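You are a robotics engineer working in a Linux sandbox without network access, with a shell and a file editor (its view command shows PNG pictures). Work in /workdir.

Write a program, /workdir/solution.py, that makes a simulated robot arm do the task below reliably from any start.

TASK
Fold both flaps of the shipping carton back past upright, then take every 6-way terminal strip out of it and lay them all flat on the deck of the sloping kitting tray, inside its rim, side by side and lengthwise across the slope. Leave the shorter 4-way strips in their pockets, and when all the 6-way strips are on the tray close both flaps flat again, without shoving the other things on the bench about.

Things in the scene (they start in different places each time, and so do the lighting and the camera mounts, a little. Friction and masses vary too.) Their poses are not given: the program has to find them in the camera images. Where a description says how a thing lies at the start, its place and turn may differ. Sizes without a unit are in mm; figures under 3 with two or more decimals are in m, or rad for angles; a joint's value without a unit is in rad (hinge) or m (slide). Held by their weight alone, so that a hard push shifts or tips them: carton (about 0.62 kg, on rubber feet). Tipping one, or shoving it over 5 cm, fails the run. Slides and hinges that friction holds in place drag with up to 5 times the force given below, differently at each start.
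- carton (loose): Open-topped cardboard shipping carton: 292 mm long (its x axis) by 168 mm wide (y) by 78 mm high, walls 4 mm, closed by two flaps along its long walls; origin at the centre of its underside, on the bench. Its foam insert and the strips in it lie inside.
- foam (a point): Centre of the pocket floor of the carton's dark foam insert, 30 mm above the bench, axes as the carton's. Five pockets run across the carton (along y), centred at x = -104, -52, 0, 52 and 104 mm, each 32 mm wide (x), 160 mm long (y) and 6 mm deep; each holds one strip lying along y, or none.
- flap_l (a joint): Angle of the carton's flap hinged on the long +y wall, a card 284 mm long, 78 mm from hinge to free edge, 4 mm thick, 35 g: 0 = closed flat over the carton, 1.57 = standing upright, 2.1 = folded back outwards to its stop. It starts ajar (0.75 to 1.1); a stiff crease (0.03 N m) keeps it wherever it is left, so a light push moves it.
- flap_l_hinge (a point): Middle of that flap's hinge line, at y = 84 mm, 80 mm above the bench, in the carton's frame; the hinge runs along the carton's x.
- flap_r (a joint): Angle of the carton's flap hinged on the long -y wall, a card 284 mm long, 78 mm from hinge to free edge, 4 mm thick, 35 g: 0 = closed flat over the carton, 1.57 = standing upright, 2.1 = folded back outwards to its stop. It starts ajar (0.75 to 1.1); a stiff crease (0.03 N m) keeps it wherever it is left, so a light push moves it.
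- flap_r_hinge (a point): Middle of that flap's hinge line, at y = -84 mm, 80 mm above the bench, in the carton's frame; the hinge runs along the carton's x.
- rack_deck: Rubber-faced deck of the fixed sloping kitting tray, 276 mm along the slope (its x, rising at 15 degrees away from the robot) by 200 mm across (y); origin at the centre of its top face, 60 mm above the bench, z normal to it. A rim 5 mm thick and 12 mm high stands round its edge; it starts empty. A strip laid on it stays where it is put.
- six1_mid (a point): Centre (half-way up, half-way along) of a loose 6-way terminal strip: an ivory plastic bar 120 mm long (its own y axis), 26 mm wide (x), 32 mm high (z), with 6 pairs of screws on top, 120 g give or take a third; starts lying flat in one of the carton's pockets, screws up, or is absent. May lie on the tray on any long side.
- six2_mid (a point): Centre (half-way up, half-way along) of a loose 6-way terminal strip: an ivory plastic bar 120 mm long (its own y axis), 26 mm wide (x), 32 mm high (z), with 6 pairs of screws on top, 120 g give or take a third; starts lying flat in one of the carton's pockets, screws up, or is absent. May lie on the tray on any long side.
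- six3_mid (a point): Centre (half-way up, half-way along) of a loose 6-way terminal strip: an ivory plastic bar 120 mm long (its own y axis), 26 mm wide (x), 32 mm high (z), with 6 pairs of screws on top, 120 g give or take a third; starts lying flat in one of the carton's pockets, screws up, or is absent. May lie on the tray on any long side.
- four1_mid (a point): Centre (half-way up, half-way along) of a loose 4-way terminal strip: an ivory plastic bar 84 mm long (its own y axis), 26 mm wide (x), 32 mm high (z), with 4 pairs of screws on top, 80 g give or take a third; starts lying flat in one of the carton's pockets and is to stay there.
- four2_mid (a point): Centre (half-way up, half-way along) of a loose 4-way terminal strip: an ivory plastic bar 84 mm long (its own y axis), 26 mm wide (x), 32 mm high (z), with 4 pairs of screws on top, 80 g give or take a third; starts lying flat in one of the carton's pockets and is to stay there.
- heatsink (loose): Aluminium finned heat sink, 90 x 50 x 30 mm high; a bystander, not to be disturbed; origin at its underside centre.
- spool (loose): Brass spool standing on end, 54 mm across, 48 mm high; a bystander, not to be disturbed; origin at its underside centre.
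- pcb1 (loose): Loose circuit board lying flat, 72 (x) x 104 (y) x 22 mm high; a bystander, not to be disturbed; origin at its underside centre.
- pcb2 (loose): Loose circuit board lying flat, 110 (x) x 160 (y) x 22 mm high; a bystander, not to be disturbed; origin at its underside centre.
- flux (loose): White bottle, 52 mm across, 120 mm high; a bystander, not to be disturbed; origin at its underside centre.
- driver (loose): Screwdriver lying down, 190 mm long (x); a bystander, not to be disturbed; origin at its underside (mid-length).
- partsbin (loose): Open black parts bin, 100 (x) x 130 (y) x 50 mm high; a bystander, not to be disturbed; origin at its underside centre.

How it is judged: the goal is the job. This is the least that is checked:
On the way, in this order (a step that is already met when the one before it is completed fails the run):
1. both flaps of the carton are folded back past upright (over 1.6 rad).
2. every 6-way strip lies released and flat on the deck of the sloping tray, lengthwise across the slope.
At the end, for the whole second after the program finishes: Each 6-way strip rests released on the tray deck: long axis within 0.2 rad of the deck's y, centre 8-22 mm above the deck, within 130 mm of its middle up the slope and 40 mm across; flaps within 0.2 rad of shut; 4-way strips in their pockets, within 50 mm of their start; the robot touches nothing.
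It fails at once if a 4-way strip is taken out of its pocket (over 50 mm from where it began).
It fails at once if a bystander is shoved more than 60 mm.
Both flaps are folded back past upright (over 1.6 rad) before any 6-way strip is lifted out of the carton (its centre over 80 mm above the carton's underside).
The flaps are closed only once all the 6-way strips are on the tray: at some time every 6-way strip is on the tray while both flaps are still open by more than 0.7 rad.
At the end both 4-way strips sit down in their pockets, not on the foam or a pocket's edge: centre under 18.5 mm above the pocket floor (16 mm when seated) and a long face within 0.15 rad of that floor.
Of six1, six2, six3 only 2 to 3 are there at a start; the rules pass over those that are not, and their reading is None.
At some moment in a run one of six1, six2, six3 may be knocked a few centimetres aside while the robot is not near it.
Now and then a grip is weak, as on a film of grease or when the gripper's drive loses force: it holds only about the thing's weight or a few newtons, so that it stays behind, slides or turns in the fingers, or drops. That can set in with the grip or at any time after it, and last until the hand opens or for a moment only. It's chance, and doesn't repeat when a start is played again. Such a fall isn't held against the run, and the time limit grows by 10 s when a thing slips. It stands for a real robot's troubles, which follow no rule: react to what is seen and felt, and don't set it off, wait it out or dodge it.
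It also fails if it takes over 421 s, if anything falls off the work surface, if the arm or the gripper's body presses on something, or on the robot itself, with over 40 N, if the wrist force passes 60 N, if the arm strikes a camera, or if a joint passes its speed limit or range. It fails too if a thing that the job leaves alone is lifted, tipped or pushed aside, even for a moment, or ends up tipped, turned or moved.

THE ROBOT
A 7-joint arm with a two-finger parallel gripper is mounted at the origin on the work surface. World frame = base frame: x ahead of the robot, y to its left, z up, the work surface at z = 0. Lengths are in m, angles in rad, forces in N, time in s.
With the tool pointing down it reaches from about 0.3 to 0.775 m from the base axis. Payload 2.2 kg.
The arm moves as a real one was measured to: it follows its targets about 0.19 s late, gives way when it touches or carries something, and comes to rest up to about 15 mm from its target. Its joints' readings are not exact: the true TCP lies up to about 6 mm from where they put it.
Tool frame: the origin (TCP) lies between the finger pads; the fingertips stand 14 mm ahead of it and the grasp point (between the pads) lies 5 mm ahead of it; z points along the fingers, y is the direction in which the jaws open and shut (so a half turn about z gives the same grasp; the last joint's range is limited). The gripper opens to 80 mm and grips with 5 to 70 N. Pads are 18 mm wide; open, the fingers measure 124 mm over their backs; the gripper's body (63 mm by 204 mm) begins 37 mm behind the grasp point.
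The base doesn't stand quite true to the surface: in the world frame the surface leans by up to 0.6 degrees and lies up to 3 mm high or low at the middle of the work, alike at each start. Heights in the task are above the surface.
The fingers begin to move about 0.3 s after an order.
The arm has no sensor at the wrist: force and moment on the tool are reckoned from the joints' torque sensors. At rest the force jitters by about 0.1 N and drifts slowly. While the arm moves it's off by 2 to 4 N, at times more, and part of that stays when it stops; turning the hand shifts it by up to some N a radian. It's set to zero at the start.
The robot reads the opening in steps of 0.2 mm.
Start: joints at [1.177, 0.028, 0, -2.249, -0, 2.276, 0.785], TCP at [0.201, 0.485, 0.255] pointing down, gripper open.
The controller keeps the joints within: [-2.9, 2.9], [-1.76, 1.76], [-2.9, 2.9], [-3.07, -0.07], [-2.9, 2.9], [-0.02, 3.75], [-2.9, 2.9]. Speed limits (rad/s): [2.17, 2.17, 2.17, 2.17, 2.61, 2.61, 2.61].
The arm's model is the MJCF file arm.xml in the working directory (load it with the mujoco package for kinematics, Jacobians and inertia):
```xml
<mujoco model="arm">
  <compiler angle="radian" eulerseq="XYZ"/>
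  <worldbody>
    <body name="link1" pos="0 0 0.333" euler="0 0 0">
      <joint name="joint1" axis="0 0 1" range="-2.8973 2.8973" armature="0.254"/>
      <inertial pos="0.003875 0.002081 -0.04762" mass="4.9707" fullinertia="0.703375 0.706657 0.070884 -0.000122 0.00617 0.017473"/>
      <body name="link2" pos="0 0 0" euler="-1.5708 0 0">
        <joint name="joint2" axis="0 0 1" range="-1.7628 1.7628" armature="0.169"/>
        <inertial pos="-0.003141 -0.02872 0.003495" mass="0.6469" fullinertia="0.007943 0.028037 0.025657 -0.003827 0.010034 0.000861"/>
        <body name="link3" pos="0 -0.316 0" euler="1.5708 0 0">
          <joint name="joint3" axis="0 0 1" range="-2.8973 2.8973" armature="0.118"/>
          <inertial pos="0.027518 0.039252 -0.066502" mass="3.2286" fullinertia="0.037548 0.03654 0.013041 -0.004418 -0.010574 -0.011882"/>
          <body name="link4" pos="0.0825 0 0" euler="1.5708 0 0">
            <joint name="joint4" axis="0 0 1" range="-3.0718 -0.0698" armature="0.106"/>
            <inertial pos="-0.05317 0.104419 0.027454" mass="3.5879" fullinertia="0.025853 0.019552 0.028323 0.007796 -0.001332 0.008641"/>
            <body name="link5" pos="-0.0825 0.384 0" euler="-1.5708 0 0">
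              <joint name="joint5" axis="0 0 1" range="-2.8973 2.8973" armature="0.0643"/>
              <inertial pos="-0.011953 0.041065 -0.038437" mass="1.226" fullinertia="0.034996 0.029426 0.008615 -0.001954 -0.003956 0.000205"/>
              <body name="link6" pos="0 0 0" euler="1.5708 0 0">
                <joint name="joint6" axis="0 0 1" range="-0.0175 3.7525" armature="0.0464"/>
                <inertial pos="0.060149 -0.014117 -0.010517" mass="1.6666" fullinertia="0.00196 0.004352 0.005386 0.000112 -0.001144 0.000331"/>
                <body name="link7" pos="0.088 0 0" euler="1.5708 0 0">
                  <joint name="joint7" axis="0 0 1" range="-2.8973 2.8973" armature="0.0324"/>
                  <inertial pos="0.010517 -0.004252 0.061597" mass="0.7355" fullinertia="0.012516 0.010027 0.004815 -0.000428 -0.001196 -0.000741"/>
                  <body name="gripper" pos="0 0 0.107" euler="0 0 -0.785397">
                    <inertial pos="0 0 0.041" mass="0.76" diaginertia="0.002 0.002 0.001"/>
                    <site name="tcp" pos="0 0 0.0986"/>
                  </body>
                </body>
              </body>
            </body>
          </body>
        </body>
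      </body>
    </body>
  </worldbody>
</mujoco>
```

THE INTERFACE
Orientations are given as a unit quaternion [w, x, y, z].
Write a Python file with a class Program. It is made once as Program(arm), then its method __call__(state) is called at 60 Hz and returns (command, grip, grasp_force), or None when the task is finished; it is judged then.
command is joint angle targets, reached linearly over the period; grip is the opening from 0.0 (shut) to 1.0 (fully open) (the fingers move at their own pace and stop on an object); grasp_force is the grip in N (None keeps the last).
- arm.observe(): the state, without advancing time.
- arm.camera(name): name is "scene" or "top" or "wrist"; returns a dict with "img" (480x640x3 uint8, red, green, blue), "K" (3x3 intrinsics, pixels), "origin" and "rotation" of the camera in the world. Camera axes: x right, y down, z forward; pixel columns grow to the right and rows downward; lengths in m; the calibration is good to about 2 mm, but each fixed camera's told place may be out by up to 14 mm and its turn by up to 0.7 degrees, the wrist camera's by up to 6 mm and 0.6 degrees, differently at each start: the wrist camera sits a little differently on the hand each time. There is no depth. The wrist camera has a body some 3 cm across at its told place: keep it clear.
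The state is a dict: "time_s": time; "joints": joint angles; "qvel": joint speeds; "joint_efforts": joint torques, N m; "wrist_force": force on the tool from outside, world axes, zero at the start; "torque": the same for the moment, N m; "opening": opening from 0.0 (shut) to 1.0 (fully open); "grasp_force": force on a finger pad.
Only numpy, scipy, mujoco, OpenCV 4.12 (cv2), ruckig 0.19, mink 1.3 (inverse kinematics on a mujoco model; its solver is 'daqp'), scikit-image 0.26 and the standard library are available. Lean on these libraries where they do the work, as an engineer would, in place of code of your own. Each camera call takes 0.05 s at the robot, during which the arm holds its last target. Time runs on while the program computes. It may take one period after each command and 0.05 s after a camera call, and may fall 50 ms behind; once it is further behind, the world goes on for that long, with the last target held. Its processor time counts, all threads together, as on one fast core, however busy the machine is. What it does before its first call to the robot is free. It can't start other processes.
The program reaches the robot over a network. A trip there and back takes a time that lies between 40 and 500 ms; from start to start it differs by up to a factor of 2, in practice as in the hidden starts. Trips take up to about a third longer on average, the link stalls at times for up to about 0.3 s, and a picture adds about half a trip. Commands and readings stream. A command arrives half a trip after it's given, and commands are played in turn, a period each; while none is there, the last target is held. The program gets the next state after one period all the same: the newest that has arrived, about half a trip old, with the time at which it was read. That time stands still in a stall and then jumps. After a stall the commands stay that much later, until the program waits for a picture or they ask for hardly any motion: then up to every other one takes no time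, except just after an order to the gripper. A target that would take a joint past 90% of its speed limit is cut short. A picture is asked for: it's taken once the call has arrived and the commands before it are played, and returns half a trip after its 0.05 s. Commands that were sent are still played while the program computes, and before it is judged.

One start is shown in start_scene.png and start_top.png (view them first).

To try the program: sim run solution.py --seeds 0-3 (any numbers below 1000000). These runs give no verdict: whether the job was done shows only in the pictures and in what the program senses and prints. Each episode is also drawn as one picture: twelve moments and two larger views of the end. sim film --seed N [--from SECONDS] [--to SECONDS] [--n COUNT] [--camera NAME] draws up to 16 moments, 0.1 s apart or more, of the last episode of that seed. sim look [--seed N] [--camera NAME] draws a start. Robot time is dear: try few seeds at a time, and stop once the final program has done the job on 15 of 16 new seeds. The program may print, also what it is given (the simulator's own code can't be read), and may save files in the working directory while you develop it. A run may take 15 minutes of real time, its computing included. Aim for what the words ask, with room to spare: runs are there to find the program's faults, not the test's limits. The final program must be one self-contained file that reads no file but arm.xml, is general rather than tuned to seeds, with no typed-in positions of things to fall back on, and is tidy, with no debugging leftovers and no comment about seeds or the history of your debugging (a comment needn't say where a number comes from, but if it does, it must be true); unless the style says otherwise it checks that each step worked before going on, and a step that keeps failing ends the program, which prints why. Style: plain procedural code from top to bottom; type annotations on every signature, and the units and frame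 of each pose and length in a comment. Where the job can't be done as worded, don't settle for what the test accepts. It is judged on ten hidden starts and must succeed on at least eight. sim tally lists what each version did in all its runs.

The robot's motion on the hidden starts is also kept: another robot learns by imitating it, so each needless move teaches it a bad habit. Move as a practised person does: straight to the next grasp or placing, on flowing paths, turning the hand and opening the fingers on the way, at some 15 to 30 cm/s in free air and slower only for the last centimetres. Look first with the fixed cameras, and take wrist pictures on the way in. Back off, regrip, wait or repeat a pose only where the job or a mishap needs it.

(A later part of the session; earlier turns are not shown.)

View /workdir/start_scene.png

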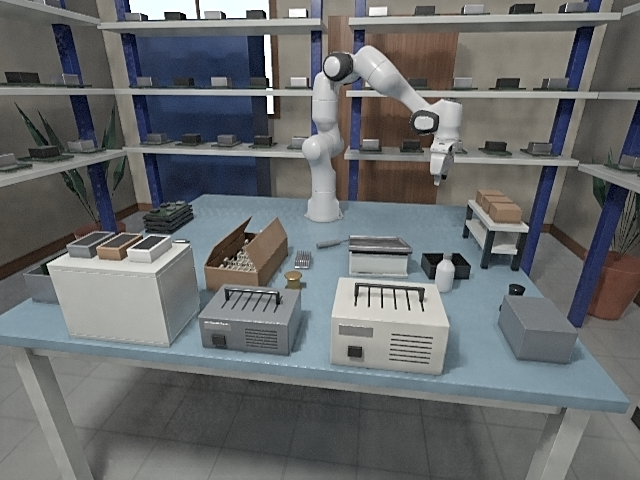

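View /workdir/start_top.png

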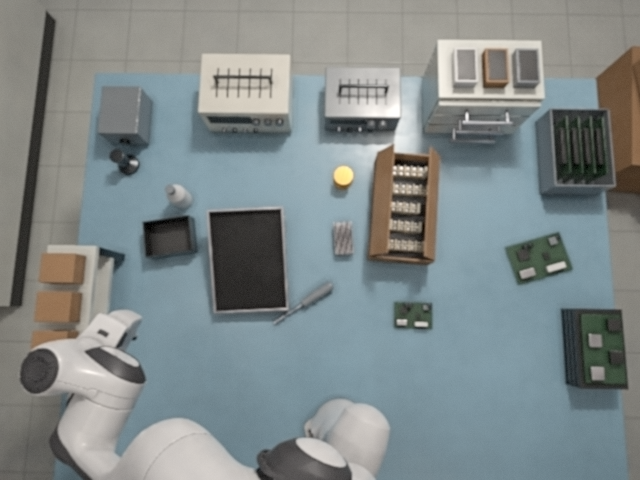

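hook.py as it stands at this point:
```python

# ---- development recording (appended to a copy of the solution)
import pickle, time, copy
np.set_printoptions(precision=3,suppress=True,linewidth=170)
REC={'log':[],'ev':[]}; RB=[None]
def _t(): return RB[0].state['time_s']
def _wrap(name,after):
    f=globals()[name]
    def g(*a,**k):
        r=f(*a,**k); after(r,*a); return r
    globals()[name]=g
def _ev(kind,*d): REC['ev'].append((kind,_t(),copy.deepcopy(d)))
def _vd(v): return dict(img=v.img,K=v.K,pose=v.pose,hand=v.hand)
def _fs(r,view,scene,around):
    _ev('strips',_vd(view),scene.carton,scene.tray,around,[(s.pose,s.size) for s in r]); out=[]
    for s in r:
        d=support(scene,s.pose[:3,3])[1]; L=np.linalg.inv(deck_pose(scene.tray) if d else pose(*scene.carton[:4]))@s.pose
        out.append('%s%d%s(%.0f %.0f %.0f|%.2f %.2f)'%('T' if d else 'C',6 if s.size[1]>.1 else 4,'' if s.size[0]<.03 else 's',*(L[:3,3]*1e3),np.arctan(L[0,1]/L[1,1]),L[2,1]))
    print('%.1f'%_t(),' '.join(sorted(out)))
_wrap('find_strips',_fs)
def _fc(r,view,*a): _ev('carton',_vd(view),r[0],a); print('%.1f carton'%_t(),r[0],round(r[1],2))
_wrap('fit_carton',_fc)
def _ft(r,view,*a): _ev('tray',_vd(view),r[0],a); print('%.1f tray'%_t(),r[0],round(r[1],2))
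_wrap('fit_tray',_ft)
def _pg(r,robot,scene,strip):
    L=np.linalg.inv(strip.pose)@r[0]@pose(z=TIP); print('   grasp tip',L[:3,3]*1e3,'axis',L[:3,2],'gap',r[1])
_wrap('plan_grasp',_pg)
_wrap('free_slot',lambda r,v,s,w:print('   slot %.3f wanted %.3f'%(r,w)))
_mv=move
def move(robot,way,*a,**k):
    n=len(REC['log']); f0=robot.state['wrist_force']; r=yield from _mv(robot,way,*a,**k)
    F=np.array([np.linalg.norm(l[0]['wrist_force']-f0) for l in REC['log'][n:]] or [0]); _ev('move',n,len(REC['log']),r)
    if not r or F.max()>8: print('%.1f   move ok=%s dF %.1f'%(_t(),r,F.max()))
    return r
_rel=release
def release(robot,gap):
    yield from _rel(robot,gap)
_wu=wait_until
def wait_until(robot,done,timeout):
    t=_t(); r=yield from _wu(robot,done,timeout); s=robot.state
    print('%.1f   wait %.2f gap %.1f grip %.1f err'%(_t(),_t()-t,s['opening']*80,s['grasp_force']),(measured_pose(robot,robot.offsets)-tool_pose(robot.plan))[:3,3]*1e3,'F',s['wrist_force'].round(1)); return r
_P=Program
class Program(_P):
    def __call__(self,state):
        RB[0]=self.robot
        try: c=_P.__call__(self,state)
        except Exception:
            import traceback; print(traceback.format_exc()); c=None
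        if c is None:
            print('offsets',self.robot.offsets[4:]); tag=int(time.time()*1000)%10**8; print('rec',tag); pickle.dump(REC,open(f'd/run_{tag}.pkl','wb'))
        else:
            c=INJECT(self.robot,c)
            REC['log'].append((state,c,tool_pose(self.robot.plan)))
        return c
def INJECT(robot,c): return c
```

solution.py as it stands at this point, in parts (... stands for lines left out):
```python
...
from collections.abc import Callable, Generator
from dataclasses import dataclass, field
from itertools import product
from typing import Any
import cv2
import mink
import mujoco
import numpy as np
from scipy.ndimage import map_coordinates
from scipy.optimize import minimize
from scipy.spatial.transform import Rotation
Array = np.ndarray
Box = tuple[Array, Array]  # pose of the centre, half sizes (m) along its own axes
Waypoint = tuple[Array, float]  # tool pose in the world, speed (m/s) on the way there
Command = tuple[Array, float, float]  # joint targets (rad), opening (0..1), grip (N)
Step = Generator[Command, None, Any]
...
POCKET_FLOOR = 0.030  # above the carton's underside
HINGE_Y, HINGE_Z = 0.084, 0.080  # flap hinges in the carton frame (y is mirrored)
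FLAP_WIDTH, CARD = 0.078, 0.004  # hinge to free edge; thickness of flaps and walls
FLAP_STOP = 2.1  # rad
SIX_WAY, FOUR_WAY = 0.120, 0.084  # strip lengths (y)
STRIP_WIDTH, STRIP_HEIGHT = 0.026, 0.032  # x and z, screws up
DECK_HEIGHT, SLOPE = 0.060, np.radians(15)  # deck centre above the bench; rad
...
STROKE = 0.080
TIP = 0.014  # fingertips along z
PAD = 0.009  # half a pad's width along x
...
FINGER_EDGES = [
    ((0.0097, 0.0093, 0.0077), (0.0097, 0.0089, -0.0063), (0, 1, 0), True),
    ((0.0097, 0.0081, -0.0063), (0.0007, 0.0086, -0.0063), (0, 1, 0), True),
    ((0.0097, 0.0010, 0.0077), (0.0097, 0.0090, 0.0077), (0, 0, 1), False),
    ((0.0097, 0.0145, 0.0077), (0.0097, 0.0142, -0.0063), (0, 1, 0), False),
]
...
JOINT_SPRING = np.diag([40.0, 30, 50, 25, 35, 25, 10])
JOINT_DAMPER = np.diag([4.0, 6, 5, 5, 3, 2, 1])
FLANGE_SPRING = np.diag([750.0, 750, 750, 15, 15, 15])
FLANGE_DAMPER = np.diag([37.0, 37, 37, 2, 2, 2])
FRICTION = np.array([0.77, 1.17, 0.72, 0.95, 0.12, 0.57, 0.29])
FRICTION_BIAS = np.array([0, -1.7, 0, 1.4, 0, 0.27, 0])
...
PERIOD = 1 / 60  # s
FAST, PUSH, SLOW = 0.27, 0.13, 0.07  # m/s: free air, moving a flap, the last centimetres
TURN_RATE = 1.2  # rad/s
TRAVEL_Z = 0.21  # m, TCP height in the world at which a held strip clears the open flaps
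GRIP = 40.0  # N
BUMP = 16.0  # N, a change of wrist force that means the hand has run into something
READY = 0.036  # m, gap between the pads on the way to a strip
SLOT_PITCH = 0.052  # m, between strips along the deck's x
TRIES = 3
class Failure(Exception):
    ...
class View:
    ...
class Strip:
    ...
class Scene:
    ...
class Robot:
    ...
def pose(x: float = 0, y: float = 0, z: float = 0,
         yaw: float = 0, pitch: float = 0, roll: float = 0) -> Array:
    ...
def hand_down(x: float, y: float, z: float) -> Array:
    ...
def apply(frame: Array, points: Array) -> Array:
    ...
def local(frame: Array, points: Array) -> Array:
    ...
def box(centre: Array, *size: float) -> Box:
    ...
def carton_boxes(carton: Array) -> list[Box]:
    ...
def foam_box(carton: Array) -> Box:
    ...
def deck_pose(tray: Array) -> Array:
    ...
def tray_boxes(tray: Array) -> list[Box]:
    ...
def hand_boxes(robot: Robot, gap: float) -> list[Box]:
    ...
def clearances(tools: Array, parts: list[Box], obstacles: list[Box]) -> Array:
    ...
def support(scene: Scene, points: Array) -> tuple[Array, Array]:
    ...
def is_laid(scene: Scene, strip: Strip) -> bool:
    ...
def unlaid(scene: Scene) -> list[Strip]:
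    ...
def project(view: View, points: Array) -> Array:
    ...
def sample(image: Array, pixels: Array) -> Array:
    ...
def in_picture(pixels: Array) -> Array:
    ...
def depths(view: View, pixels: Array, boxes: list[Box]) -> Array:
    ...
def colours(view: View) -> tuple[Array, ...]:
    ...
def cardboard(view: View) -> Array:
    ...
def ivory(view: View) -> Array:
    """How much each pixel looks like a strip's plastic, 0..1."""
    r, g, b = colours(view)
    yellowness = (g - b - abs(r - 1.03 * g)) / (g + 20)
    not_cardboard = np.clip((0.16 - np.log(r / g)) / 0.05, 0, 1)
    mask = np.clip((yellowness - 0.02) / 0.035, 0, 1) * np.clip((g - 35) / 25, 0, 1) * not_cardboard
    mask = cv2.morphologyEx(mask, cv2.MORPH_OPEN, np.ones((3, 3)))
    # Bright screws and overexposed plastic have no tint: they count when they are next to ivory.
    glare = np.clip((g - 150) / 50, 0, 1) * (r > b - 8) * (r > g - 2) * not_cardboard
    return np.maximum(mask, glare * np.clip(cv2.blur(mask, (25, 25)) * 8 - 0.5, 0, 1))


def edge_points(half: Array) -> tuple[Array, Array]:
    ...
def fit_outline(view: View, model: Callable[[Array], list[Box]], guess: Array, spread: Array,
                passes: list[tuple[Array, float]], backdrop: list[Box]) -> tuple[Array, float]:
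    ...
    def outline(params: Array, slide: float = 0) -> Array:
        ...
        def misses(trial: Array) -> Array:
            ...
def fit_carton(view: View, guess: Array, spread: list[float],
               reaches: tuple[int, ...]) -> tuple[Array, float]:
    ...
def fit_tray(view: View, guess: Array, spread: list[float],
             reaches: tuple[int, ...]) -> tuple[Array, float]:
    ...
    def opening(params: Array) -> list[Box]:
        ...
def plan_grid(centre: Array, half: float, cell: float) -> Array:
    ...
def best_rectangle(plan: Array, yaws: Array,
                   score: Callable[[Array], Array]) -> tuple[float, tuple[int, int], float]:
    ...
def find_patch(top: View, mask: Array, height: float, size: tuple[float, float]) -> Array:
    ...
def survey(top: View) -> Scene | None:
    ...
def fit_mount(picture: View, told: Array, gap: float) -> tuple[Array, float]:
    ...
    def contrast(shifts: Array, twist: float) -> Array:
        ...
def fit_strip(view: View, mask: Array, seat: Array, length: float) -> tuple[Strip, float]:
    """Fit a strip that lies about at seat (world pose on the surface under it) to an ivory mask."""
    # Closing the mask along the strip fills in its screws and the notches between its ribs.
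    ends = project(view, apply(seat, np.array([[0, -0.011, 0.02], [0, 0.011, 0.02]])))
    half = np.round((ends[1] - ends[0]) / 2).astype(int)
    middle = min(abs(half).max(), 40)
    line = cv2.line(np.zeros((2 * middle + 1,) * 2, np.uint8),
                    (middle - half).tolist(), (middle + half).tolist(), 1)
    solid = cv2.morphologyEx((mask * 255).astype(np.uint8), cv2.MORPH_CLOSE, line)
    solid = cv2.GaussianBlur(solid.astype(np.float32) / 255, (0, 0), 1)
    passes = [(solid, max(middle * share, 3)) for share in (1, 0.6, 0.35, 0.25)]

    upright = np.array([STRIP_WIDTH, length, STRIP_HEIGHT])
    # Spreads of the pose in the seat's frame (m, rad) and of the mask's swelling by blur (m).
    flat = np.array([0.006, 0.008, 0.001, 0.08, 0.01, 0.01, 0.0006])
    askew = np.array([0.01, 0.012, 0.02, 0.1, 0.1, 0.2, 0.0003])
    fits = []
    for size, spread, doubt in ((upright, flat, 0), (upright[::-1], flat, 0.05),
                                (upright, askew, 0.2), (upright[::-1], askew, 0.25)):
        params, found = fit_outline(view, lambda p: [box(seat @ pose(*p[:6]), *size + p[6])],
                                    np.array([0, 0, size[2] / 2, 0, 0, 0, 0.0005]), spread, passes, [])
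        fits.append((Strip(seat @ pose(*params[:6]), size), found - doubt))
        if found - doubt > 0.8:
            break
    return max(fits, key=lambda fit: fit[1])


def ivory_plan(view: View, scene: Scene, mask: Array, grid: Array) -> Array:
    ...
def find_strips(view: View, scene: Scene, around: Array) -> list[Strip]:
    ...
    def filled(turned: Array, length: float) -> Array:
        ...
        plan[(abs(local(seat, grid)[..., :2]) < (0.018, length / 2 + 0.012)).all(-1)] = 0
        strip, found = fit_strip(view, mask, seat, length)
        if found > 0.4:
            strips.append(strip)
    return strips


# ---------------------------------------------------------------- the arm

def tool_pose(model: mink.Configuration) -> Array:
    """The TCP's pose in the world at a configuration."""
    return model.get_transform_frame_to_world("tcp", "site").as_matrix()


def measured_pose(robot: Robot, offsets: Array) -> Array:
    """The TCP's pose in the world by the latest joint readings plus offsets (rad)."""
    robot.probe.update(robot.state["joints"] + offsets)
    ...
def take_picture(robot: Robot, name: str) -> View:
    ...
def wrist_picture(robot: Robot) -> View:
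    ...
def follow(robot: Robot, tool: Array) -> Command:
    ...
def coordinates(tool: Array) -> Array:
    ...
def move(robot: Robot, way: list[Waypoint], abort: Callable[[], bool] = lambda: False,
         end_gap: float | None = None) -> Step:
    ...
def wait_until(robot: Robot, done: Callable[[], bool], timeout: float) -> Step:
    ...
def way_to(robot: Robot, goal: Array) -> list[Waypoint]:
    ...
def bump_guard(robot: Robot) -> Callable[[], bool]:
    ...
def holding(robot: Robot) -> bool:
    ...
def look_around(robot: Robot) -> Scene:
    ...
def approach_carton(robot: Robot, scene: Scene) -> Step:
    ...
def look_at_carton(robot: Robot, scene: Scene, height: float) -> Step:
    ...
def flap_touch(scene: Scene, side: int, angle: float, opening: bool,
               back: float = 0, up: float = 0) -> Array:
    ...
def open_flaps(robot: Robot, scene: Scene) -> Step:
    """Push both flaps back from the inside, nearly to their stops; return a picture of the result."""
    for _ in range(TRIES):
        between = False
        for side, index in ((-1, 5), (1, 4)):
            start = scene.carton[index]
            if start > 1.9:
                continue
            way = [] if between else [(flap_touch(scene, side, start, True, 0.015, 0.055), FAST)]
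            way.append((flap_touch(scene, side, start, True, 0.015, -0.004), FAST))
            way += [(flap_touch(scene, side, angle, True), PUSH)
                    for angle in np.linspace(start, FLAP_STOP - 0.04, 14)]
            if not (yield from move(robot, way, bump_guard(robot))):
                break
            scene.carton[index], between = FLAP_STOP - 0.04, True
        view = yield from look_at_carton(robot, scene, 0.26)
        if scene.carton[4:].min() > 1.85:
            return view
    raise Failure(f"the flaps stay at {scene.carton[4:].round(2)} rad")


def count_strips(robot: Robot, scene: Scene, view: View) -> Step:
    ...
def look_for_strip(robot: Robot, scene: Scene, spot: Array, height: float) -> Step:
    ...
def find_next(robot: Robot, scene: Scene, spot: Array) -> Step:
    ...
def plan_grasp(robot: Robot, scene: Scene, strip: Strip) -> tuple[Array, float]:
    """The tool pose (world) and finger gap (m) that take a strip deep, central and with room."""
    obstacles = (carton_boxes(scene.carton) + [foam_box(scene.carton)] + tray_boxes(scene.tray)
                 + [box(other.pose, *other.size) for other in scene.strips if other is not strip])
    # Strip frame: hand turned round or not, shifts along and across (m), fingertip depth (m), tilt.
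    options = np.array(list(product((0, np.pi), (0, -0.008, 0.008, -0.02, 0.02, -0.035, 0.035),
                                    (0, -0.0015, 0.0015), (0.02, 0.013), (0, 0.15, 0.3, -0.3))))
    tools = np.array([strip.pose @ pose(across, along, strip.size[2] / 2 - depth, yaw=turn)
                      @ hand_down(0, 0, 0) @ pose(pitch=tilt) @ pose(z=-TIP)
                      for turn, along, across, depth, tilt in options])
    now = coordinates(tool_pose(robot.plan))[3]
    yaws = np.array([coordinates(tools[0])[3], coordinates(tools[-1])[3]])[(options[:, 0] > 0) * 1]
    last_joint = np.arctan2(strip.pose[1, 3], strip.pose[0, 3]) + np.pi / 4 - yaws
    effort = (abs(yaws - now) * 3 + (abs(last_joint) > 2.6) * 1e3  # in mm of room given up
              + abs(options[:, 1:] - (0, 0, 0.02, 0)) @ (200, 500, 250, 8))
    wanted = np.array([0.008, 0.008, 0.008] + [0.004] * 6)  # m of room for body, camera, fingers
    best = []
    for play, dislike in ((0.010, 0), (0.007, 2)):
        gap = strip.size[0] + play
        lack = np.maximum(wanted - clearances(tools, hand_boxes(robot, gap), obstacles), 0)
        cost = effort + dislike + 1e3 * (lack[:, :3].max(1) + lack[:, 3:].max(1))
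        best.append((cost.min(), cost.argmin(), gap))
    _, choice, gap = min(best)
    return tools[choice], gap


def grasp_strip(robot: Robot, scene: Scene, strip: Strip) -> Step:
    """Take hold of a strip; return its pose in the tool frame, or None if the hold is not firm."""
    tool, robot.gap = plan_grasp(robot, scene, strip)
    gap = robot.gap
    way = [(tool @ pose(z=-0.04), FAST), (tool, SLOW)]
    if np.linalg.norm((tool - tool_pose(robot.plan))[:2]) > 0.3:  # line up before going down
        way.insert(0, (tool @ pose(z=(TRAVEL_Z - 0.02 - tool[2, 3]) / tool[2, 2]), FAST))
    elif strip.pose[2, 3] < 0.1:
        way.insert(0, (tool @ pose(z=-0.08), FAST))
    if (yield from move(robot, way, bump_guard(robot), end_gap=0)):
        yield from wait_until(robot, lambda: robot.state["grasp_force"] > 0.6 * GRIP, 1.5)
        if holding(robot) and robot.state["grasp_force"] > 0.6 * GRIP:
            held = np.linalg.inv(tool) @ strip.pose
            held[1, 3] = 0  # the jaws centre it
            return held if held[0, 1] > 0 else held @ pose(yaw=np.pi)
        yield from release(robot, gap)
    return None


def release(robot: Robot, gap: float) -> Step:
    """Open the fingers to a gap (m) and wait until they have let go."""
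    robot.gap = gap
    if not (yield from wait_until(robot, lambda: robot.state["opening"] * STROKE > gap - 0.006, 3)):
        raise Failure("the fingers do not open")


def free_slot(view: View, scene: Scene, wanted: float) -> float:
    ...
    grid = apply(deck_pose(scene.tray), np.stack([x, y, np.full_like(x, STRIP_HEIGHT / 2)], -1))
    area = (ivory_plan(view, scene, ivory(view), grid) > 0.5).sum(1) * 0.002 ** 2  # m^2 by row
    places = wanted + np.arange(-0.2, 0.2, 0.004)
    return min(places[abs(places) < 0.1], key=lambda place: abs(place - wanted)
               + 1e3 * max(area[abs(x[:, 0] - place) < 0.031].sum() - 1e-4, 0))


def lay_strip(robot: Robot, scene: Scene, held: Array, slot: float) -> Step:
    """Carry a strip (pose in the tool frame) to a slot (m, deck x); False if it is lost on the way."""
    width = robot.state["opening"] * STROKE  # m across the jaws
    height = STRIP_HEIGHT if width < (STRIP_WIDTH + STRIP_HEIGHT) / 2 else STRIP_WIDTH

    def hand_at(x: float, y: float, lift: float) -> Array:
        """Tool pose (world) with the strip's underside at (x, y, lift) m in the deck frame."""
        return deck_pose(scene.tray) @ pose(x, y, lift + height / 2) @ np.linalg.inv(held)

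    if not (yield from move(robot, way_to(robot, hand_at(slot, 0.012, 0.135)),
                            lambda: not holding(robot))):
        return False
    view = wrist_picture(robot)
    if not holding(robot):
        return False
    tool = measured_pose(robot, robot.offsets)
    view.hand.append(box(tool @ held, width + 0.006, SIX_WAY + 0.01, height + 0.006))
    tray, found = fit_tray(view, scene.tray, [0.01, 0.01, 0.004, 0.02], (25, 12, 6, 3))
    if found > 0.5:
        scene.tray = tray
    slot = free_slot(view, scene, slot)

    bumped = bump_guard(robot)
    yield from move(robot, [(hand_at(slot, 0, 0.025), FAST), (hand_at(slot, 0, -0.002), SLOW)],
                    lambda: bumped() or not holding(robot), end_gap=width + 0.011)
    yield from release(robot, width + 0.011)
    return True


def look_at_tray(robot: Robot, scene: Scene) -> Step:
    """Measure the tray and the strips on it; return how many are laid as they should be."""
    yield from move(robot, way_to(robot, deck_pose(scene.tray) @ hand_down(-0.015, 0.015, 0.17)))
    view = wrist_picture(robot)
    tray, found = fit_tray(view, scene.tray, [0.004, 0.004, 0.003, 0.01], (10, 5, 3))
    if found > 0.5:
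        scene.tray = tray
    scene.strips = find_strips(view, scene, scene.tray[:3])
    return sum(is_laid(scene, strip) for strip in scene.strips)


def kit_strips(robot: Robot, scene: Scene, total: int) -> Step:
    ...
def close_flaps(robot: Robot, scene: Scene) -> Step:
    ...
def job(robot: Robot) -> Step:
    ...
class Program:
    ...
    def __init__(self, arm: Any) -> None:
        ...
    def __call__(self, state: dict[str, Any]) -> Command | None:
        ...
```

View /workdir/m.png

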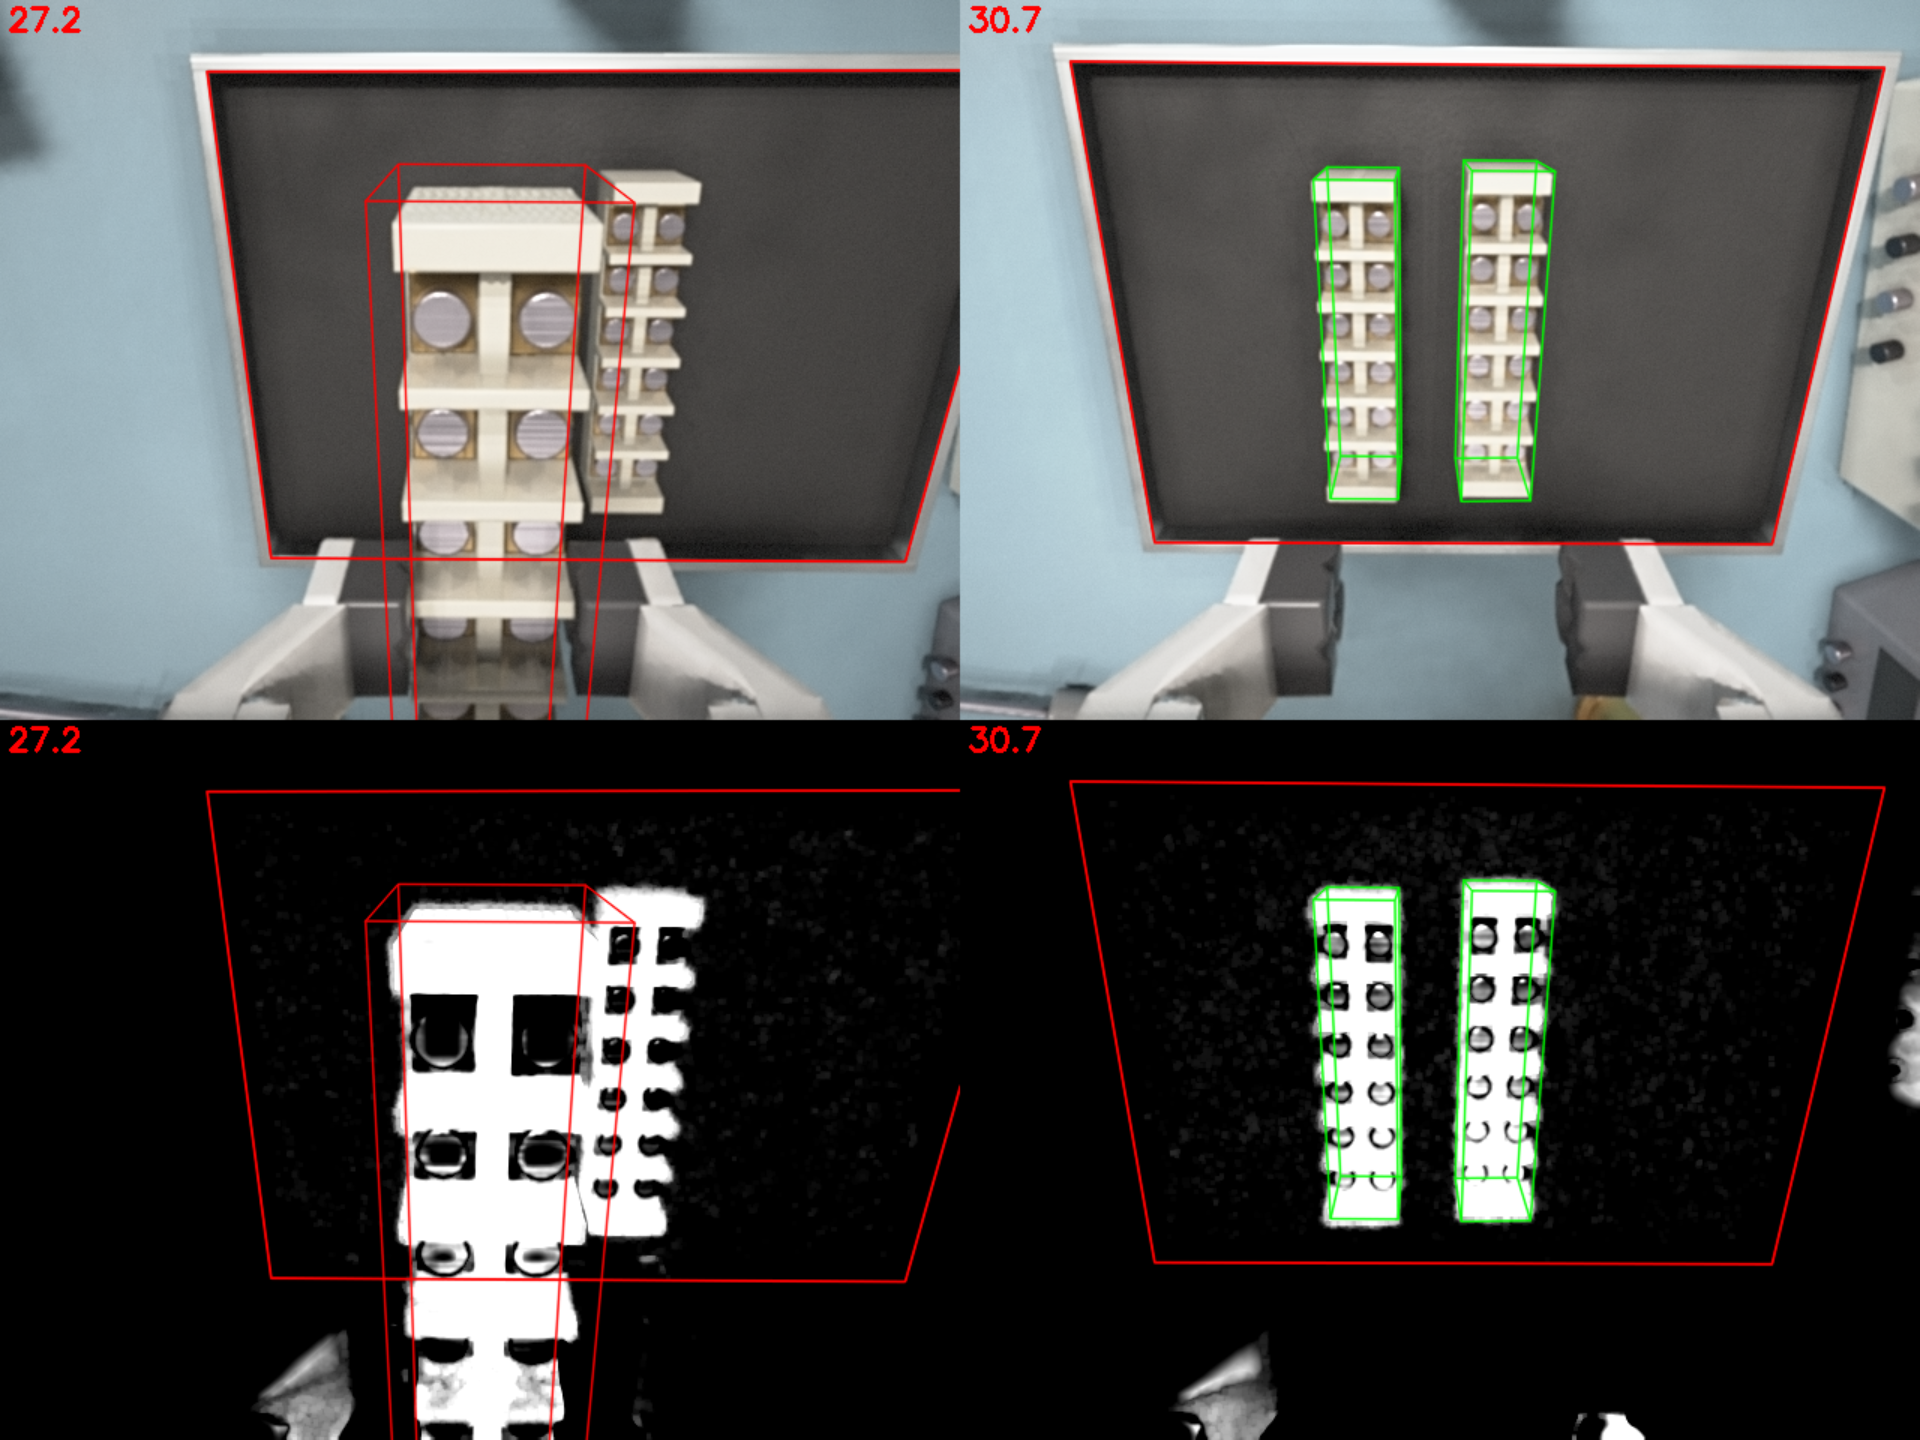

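```bash
cd /workdir; python - <<'E'
s=open('solution.py').read()
s=s.replace('''    yellowness = (g - b - abs(r - 1.03 * g)) / (g + 20)
''','''    # Tint bleeds further than brightness, so it is weighed against the brightest pixel nearby.
    yellowness = (g - b - abs(r - 1.03 * g)) / (cv2.dilate(g, np.ones((5, 5))) + 20)
    dark_grey = (g < 110) & (abs(r - g) < 0.06 * g)  # foam, deck or pads: shows the light's tint
    if dark_grey.any():
        yellowness -= np.clip(np.median(yellowness[dark_grey]), -0.01, 0.03)
''')
s=s.replace("np.clip((yellowness - 0.02) / 0.035, 0, 1)","np.clip((yellowness - 0.015) / 0.03, 0, 1)")
s=s.replace("0.01, 0.01, 0.0006])","0.01, 0.01, 0.001])").replace("0.1, 0.1, 0.2, 0.0003])","0.1, 0.1, 0.2, 0.0005])")
s=s.replace("(0, -0.0015, 0.0015), (0.02, 0.013), (0, 0.15, 0.3, -0.3))))","(0, -0.0015, 0.0015), (0.021, 0.0175, 0.014),\n                                    (0, 0.1, 0.2, 0.35, -0.3))))")
s=s.replace("(0, -0.008, 0.008, -0.02, 0.02, -0.035, 0.035)","(0, -0.007, 0.007, -0.018, 0.018, -0.033, 0.033)")
s=s.replace("(0, 0, 0.02, 0)) @ (200, 500, 250, 8))","(0, 0, 0.021, 0)) @ (450, 500, 400, 8))")
s=s.replace("wanted = np.array([0.008, 0.008, 0.008] + [0.004] * 6)","wanted = np.array([0.006] * 3 + [0.004] * 6)")
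s=s.replace("1e3 * (lack[:, :3].max(1) + lack[:, 3:].max(1))","2e3 * lack[:, :3].max(1) + 1e3 * lack[:, 3:].max(1)")
s=s.replace('''            start = scene.carton[index]
            if start > 1.9:
                continue
            way = [] if between else [(flap_touch(scene, side, start, True, 0.015, 0.055), FAST)]
            way.append((flap_touch(scene, side, start, True, 0.015, -0.004), FAST))
''','''            if scene.carton[index] > 1.9:
                continue
            start = scene.carton[index] - 0.15
            way = [] if between else [(flap_touch(scene, side, start, True, 0.008, 0.07), FAST)]
            way.append((flap_touch(scene, side, start, True, 0.008), FAST))
''')
s=s.replace('''

# ---------------------------------------------------------------- the arm
''','''

def fit_held(view: View, tool: Array, held: Strip) -> tuple[Strip, float]:
    """A strip (tool frame) as it now lies in the fingers, and how far (rad) it has turned in them."""
    mask = cv2.resize(ivory(view), None, fx=0.25, fy=0.25, interpolation=cv2.INTER_AREA)
    mask = cv2.morphologyEx(mask, cv2.MORPH_CLOSE, np.ones((21, 1)))[:92] - 0.5  # above the pads
    corners = np.array(list(product((-0.5, 0.5), repeat=3))) * held.size
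    pivot = pose(z=TIP - PAD)
    fits = []
    for turn, slide in product(np.arange(-1.2, 1.21, 0.1), (0, 0.004, 0.008, 0.012)):
        moved = pivot @ pose(z=slide, pitch=turn) @ np.linalg.inv(pivot) @ held.pose
        pixels = np.clip(project(view, apply(tool @ moved, corners)), -4e3, 4e3) / 4
        shape = cv2.fillConvexPoly(np.zeros_like(mask), cv2.convexHull(pixels.round().astype(np.int32)), 1)
        fits.append(((shape * mask).sum() - 150 * abs(turn) - 3e3 * slide, moved, abs(turn)))
    _, moved, turn = max(fits, key=lambda fit: fit[0])
    return Strip(moved, held.size), turn


# ---------------------------------------------------------------- the arm
''')
a=s.index("def grasp_strip"); b=s.index("def release")
s=s[:a]+'''def grasp_strip(robot: Robot, scene: Scene, strip: Strip) -> Step:
    """Take hold of a strip; return it in the tool frame, or None if the hold is not firm."""
    tool, gap = plan_grasp(robot, scene, strip)
    robot.gap = gap
    # A hand that has far to turn lines up above everything; otherwise it does so on the way down.
    turning = abs(coordinates(tool) - coordinates(tool_pose(robot.plan)))[3] > 0.25
    line_up = max((TRAVEL_Z - 0.02 - tool[2, 3]) / -tool[2, 2], 0.09) if turning else 0.09
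    way = [(tool @ pose(z=-line_up), FAST), (tool @ pose(z=-0.035), FAST), (tool, SLOW)]
    if not (yield from move(robot, way, bump_guard(robot), end_gap=0)):
        return None
    firm = yield from wait_until(robot, lambda: robot.state["grasp_force"] > 0.6 * GRIP, 1.2)
    if not (firm and holding(robot)):
        yield from release(robot, gap)
        return None
    held = np.linalg.inv(tool) @ strip.pose
    held[1, 3] = 0  # the jaws centre it
    on_its_side = robot.state["opening"] * STROKE > (STRIP_WIDTH + STRIP_HEIGHT) / 2
    size = np.array([STRIP_WIDTH, SIX_WAY, STRIP_HEIGHT])[::-1 if on_its_side else 1]
    return Strip(held if held[0, 1] > 0 else held @ pose(yaw=np.pi), size)


'''+s[b:]
a=s.index("def lay_strip"); b=s.index("def look_at_tray")
s=s[:a]+'''def hand_over_deck(scene: Scene, held: Strip, x: float, y: float, lift: float) -> Array:
    """Tool pose (world) with a held strip's underside at (x, y, lift) m in the deck frame."""
    return deck_pose(scene.tray) @ pose(x, y, lift + held.size[2] / 2) @ np.linalg.inv(held.pose)


def lay_strip(robot: Robot, scene: Scene, held: Strip, slot: float) -> Step:
    """Lay a strip (tool frame) at a slot (m, deck x); return False if it is lost on the way."""
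    way = way_to(robot, hand_over_deck(scene, held, slot, 0.012, 0.135))
    if not (yield from move(robot, way, lambda: not holding(robot))):
        return False
    view = wrist_picture(robot)
    if not holding(robot):
        return False
    tool = measured_pose(robot, robot.offsets)
    seen, turn = fit_held(view, tool, held)
    view.hand.append(box(tool @ seen.pose, *seen.size + (0.005, 0.012, 0.005)))
    tray, found = fit_tray(view, scene.tray, [0.01, 0.01, 0.004, 0.02], (25, 12, 6, 3))
    if found > 0.5:
        scene.tray = tray
    slot = free_slot(view, scene, slot)

    # The hand leans to level a strip that has turned; past that, the deck has to turn it back.
    if turn > 0.15:
        print(f"the strip has turned {turn:.1f} rad in the fingers")
        if abs(seen.pose[2, 1]) < np.sin(0.65):
            held = seen
    way = [(hand_over_deck(scene, held, slot, 0, 0.022 + SIX_WAY / 2 * np.sin(turn)), FAST),
           (hand_over_deck(scene, held, slot, 0, -0.002), SLOW)]
    bumped, gap = bump_guard(robot), held.size[0] + 0.01
    yield from move(robot, way, lambda: bumped() or not holding(robot), end_gap=gap)
    yield from release(robot, gap)
    return True


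'''+s[b:]
open('solution.py','w').write(s)
h=open('hook.py').read()
h=h.replace("_mv=move","def _fh(r,v,tool,held): _ev('held',_vd(v),tool,held.pose,held.size); print('   held turn %.1f'%r[1],(r[0].pose-held.pose)[:3,3]*1e3)\n_wrap('fit_held',_fh)\n_mv=move")
h=h.replace("            c=INJECT(self.robot,c)\n","""            c=INJECT(self.robot,c)
            w=bool(c[1]==0 and 21<state['opening']*80<34 and state['grasp_force']<20 and REC['log'][-12][0]['grasp_force']>30)
            if w and _t()>getattr(self,'tw',0)+1: self.tw=_t(); print('%.1f   WEAK'%_t(),state['grasp_force'])
""")
open('hook.py','w').write(h)
E
cat > replay.py <<'E'
import sys,glob,pickle,numpy as np,solution as S
for f in sorted(glob.glob('d/run_*')) if len(sys.argv)<2 else [f'd/run_{t}.pkl' for t in sys.argv[1:]]:
    print(f)
    for k,t,d in pickle.load(open(f,'rb'))['ev']:
        if k!='strips': continue
        sc=S.Scene(d[1],d[2]); out=[]; Q={}
        of=S.fit_strip
        def fs(*a): r=of(*a); Q[id(r[0])]=r[1]; return r
        S.fit_strip=fs
        for s in S.find_strips(S.View(**d[0]),sc,d[3]):
            on=S.support(sc,s.pose[:3,3])[1]; L=np.linalg.inv(S.deck_pose(sc.tray) if on else S.pose(*sc.carton[:4]))@s.pose
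            out.append('%s%d%s(%.0f %.0f %.0f|%.2f %.2f)%.2f'%('T' if on else 'C',6 if s.size[1]>.1 else 4,'' if s.size[0]<.03 else 's',*(L[:3,3]*1e3),np.arctan(L[0,1]/L[1,1]),L[2,1],Q[id(s)]))
        S.fit_strip=of
        print('%.1f'%t,' '.join(sorted(out)))
E
export OMP_NUM_THREADS=1; python replay.py; cat solution.py hook.py > dev.py; sim run dev.py --seeds 6-9 > o.txt; grep -vE "wait|slot| tray \[" o.txt
```

```text
d/run_23418181.pkl
10.1 C4(-104 3 46|0.00 0.00)0.87 C4(0 -1 46|-0.01 -0.00)0.84 C6(105 -8 46|-0.01 0.00)0.91 C6(52 7 46|-0.01 0.00)0.98
21.4 C4(-1 3 46|0.00 0.00)0.93 C6(104 -8 46|0.00 -0.00)1.00
30.7 T6(-41 -1 15|0.01 0.00)0.95 T6(10 2 15|-0.01 0.00)0.97
d/run_23432492.pkl
8.5 C4(104 -1 46|-0.02 0.00)0.89 C4(53 0 46|-0.01 -0.00)0.81 C6(-104 9 46|0.01 0.00)0.93 C6(-52 10 46|-0.00 0.00)0.90 C6(1 -13 46|-0.02 0.00)0.87
19.3 C4(106 -1 46|-0.02 0.00)0.92 C4(53 3 46|-0.04 0.00)0.83 C6(-104 9 46|0.00 -0.00)1.00 C6(-51 11 46|-0.01 -0.00)1.00
23.6 C4(105 -1 46|-0.04 0.00)0.86 C4(53 3 46|-0.04 0.00)0.89 C6(-104 9 46|0.00 -0.00)1.00 C6(-49 11 46|-0.00 -0.00)1.00
34.6 C4(105 -1 46|-0.02 0.00)0.98 C4(54 2 46|-0.03 0.00)0.93 C6(-104 9 46|0.00 -0.00)1.00
43.9 T6(-18 -4 15|0.00 0.00)0.87 T6(-69 -2 15|0.01 0.00)0.84 T6(36 5 15|-0.01 0.00)0.97
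seed 6: ran (36.19 s, 0.59 s of it while the program computed)
  peaks (forces smoothed over 0.04 s; joint_speed as a share of its limit): {'wrist_N': 11.29, 'joint_speed': 0.63}
  printed:
    0.3 carton [ 0.588  0.17   0.001 -0.023  1.028  0.896] 0.9
    3.8 carton [ 0.6    0.162  0.004 -0.003  1.088  0.905 -0.004 -0.013] 0.9
    8.9 carton [ 0.595  0.168  0.003 -0.023  2.037  2.016] 0.99
    8.9 C4(-51 7 46|-0.01 0.00) C4(51 -9 46|0.01 0.00) C6(-1 7 46|0.02 0.00) C6(-105 -12 46|0.03 0.00)
       grasp tip [ 0.  -0.  -1.5] axis [ 0.     0.1   -0.995] gap 0.036
       held turn 0.1 [0.749 0.    7.948]
    18.9 carton [ 0.598  0.171  0.003 -0.022  2.039  2.019] 0.78
    18.9 C4(-51 7 46|-0.01 -0.00) C4(53 -10 48|-0.09 -0.15) C6(-105 -12 46|0.02 -0.00)
       grasp tip [ 1.5 -0.  -5. ] axis [ 0. -0. -1.] gap 0.036
    23.5   move ok=True dF 13.6
       held turn 0.1 [-0.399  0.    -0.02 ]
    26.9   move ok=True dF 11.7
    27.5 T6(-44 0 15|0.00 0.00) T6(4 24 15|0.01 -0.00)
    34.7 carton [ 0.597  0.168  0.005 -0.022  0.05   0.029] 0.97
    done: 2 strips are on the tray and the carton is closed
    offsets [0.016 0.    0.012]
    rec 23609462
seed 7: ran (49.68 s, 0.8 s of it while the program computed)
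  peaks (forces smoothed over 0.04 s; joint_speed as a share of its limit): {'wrist_N': 8.19, 'joint_speed': 0.84}
  printed:
    0.3 carton [ 0.522 -0.207 -0.    -0.063  0.795  0.931] 0.88
    4.5 carton [ 0.523 -0.215  0.004 -0.032  0.829  0.995  0.002 -0.018] 0.96
    9.6 carton [ 0.523 -0.206  0.005 -0.061  2.023  2.036] 1.0
    9.6 C4(-104 -5 46|0.02 -0.00) C4(-52 0 46|-0.00 -0.00) C6(0 3 46|0.02 0.00) C6(104 -1 46|-0.03 -0.00) C6(51 3 46|0.01 -0.00)
       grasp tip [ 0. -0.  2.] axis [ 0. -0. -1.] gap 0.036
       held turn 0.2 [-2.185  0.    -0.219]
    the strip has turned 0.2 rad in the fingers
    16.6   move ok=True dF 8.4
    20.3 carton [ 0.524 -0.206  0.005 -0.06   2.029  2.041] 0.78
    20.3 C4(-103 -5 50|0.09 -0.13) C4(-52 0 46|0.00 0.00) C6(104 -0 46|-0.02 -0.00) C6(52 3 46|0.01 -0.00)
       grasp tip [-0.   0.  -1.5] axis [ 0.  0. -1.] gap 0.036
       held turn 0.2 [-1.49  0.   -0.15]
    the strip has turned 0.2 rad in the fingers
    27.2   move ok=True dF 12.0
    31.1 carton [ 0.524 -0.206  0.005 -0.059  2.037  2.045] 0.83
    31.1 C4(-51 -1 46|0.22 0.00) C6(104 -1 46|-0.02 -0.00)
       grasp tip [-1.5 -0.  -5. ] axis [ 0. -0. -1.] gap 0.036
    36.4   move ok=True dF 14.8
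       held turn 0.2 [-0.795  0.    -0.08 ]
    the strip has turned 0.2 rad in the fingers
    38.2   move ok=True dF 11.3
    40.3 T6(-16 2 15|-0.02 -0.00) T6(-67 2 16|-0.01 0.00) T6(35 0 15|-0.03 -0.00)
    48.2 carton [ 0.521 -0.207  0.004 -0.062  0.079  0.032] 0.98
    done: 3 strips are on the tray and the carton is closed
    offsets [ 0.022 -0.004  0.019]
    rec 23621180
seed 8: ran (52.52 s, 0.94 s of it while the program computed)
  peaks (forces smoothed over 0.04 s; joint_speed as a share of its limit): {'wrist_N': 23.52, 'joint_speed': 0.42}
  printed:
    0.3 carton [0.49  0.323 0.001 0.062 0.758 0.827] 0.96
    3.4 carton [ 0.495  0.325  0.003  0.099  0.819  0.87  -0.013 -0.   ] 0.91
    5.3   move ok=True dF 8.4
    7.0   move ok=True dF 10.3
    8.6 carton [0.486 0.324 0.002 0.064 2.027 2.036] 0.99
    8.6 C4(103 -4 46|-0.02 -0.00) C4(51 -5 46|0.01 0.00) C6(-0 0 46|0.01 -0.00) C6(-104 -8 46|0.02 -0.00) C6(-53 5 46|-0.01 0.00)
       grasp tip [-0.  -0.  -1.5] axis [-0.  0. -1.] gap 0.036
    11.2   WEAK 4.941941723227501
    12.1   move ok=False dF 3.7
    the strip slipped out of the fingers; going back for it
    13.5 carton [0.488 0.326 0.002 0.064 2.027 2.027] 0.75
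    13.5 C4(103 -4 46|-0.02 -0.00) C4(51 -5 46|0.01 0.00) C6(-1 2 46|0.02 0.00) C6(-104 -7 46|0.02 -0.00) C6(-53 7 46|-0.02 0.00)
       grasp tip [ 0.  -0.  -1.5] axis [-0.    -0.1   -0.995] gap 0.036
       held turn 0.1 [0.749 0.    7.948]
    24.0 carton [0.488 0.327 0.003 0.063 2.027 2.031] 0.85
    24.0 C4(103 -4 46|-0.02 -0.00) C4(51 -5 46|0.01 0.00) C6(-104 -8 46|0.02 -0.00) C6(-51 19 46|-0.02 0.00)
       grasp tip [-0.  0.  2.] axis [-0.    -0.199 -0.98 ] gap 0.036
       held turn 0.2 [ 2.185  0.    11.86 ]
    the strip has turned 0.2 rad in the fingers
    34.4 carton [0.488 0.327 0.003 0.064 2.027 2.033] 0.83
    34.4 C4(103 -4 46|-0.02 -0.00) C4(51 -5 46|0.00 -0.00) C6(-104 -8 46|0.01 -0.00)
       grasp tip [-1.5  0.  -5. ] axis [-0.  0. -1.] gap 0.036
    39.5   move ok=True dF 11.1
       held turn 0.0 [0. 0. 0.]
    43.5 T6(-20 -1 15|0.03 0.00) T6(-71 2 15|-0.01 -0.00) T6(34 5 15|-0.01 -0.00)
    49.5   move ok=True dF 10.9
    51.0 carton [0.488 0.324 0.002 0.064 0.045 0.096] 0.97
    done: 3 strips are on the tray and the carton is closed
    offsets [ 0.007 -0.011  0.033]
    rec 23628676
seed 9: stopped at 43.78 s: the force at the wrist passed 60 N (43.78 s, 0.91 s of it while the program computed)
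  peaks (forces smoothed over 0.04 s; joint_speed as a share of its limit): {'wrist_N': 71.27, 'joint_speed': 0.82}
  printed:
    0.4 carton [ 0.601 -0.104  0.001  0.053  0.857  0.966] 0.91
    4.8 carton [ 0.59  -0.12   0.005  0.096  0.918  1.032 -0.001 -0.024] 0.84
    8.2   move ok=True dF 8.0
    9.8 carton [ 0.587 -0.109  0.004  0.053  2.08   1.939] 1.0
    9.8 C4(-52 -6 46|0.03 0.00) C4(1 -11 46|-0.02 0.00) C4(105 5 46|-0.03 -0.00) C4(53 -6 46|-0.00 -0.00) C6(-105 -5 46|0.03 -0.00)
    11.1 carton [ 0.587 -0.109  0.005  0.053  2.041  1.907] 1.0
    11.1 C4(-52 -6 46|0.03 0.00) C4(0 -11 46|-0.02 0.00) C4(105 5 46|-0.04 -0.00) C4(53 -6 46|-0.01 0.00) C6(-105 -3 46|0.02 -0.00)
    12.3 carton [ 0.587 -0.108  0.006  0.052  2.037  1.917] 0.98
    12.3 C4(0 -10 46|-0.01 0.00) C4(105 5 46|-0.04 -0.00) C6(-105 -2 46|0.02 -0.00) C6(-52 9 46|0.03 0.00) C6(53 10 46|-0.01 0.00)
       grasp tip [-0.   0.  -1.5] axis [-0.    -0.1   -0.995] gap 0.036
       held turn 0.1 [-0.75   0.    -0.023]
    22.7 carton [ 0.587 -0.109  0.006  0.053  2.055  1.917] 0.98
    22.7 C4(1 -5 46|-0.01 -0.00) C4(105 3 46|-0.03 -0.00) C6(-107 -5 42|0.06 0.12) C6(53 11 46|0.01 -0.00)
       grasp tip [-0.  -0.  -1.5] axis [-0.    -0.1   -0.995] gap 0.036
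       held turn 0.4 [ 2.912  0.    -0.651]
    the strip has turned 0.4 rad in the fingers
    29.5   move ok=False dF 17.2
    32.6   move ok=True dF 8.2
    33.2 carton [ 0.588 -0.11   0.006  0.052  2.061  1.917] 1.0
    33.2 C4(-1 -4 46|-0.05 -0.00) C6(-105 -3 46|0.01 0.00)
       grasp tip [-1.5 -0.  -5. ] axis [-0. -0. -1.] gap 0.036
    37.8   move ok=True dF 8.9
       held turn 0.2 [ 0.795  0.    -0.08 ]
    the strip has turned 0.2 rad in the fingers
    39.9   move ok=True dF 12.5
    42.1 C6(276 337 29|0.00 -0.00) T6(-21 -11 15|0.04 -0.00) T6(-71 -3 15|0.03 -0.00) T6(35 -0 15|-0.01 -0.00)
seed 6 drawn, picture: /workdir/pics/film_29_6.png
seed 7 drawn, picture: /workdir/pics/film_29_7.png
seed 8 drawn, picture: /workdir/pics/film_29_8.png
seed 9 drawn, picture: /workdir/pics/film_29_9.png
4 run
```

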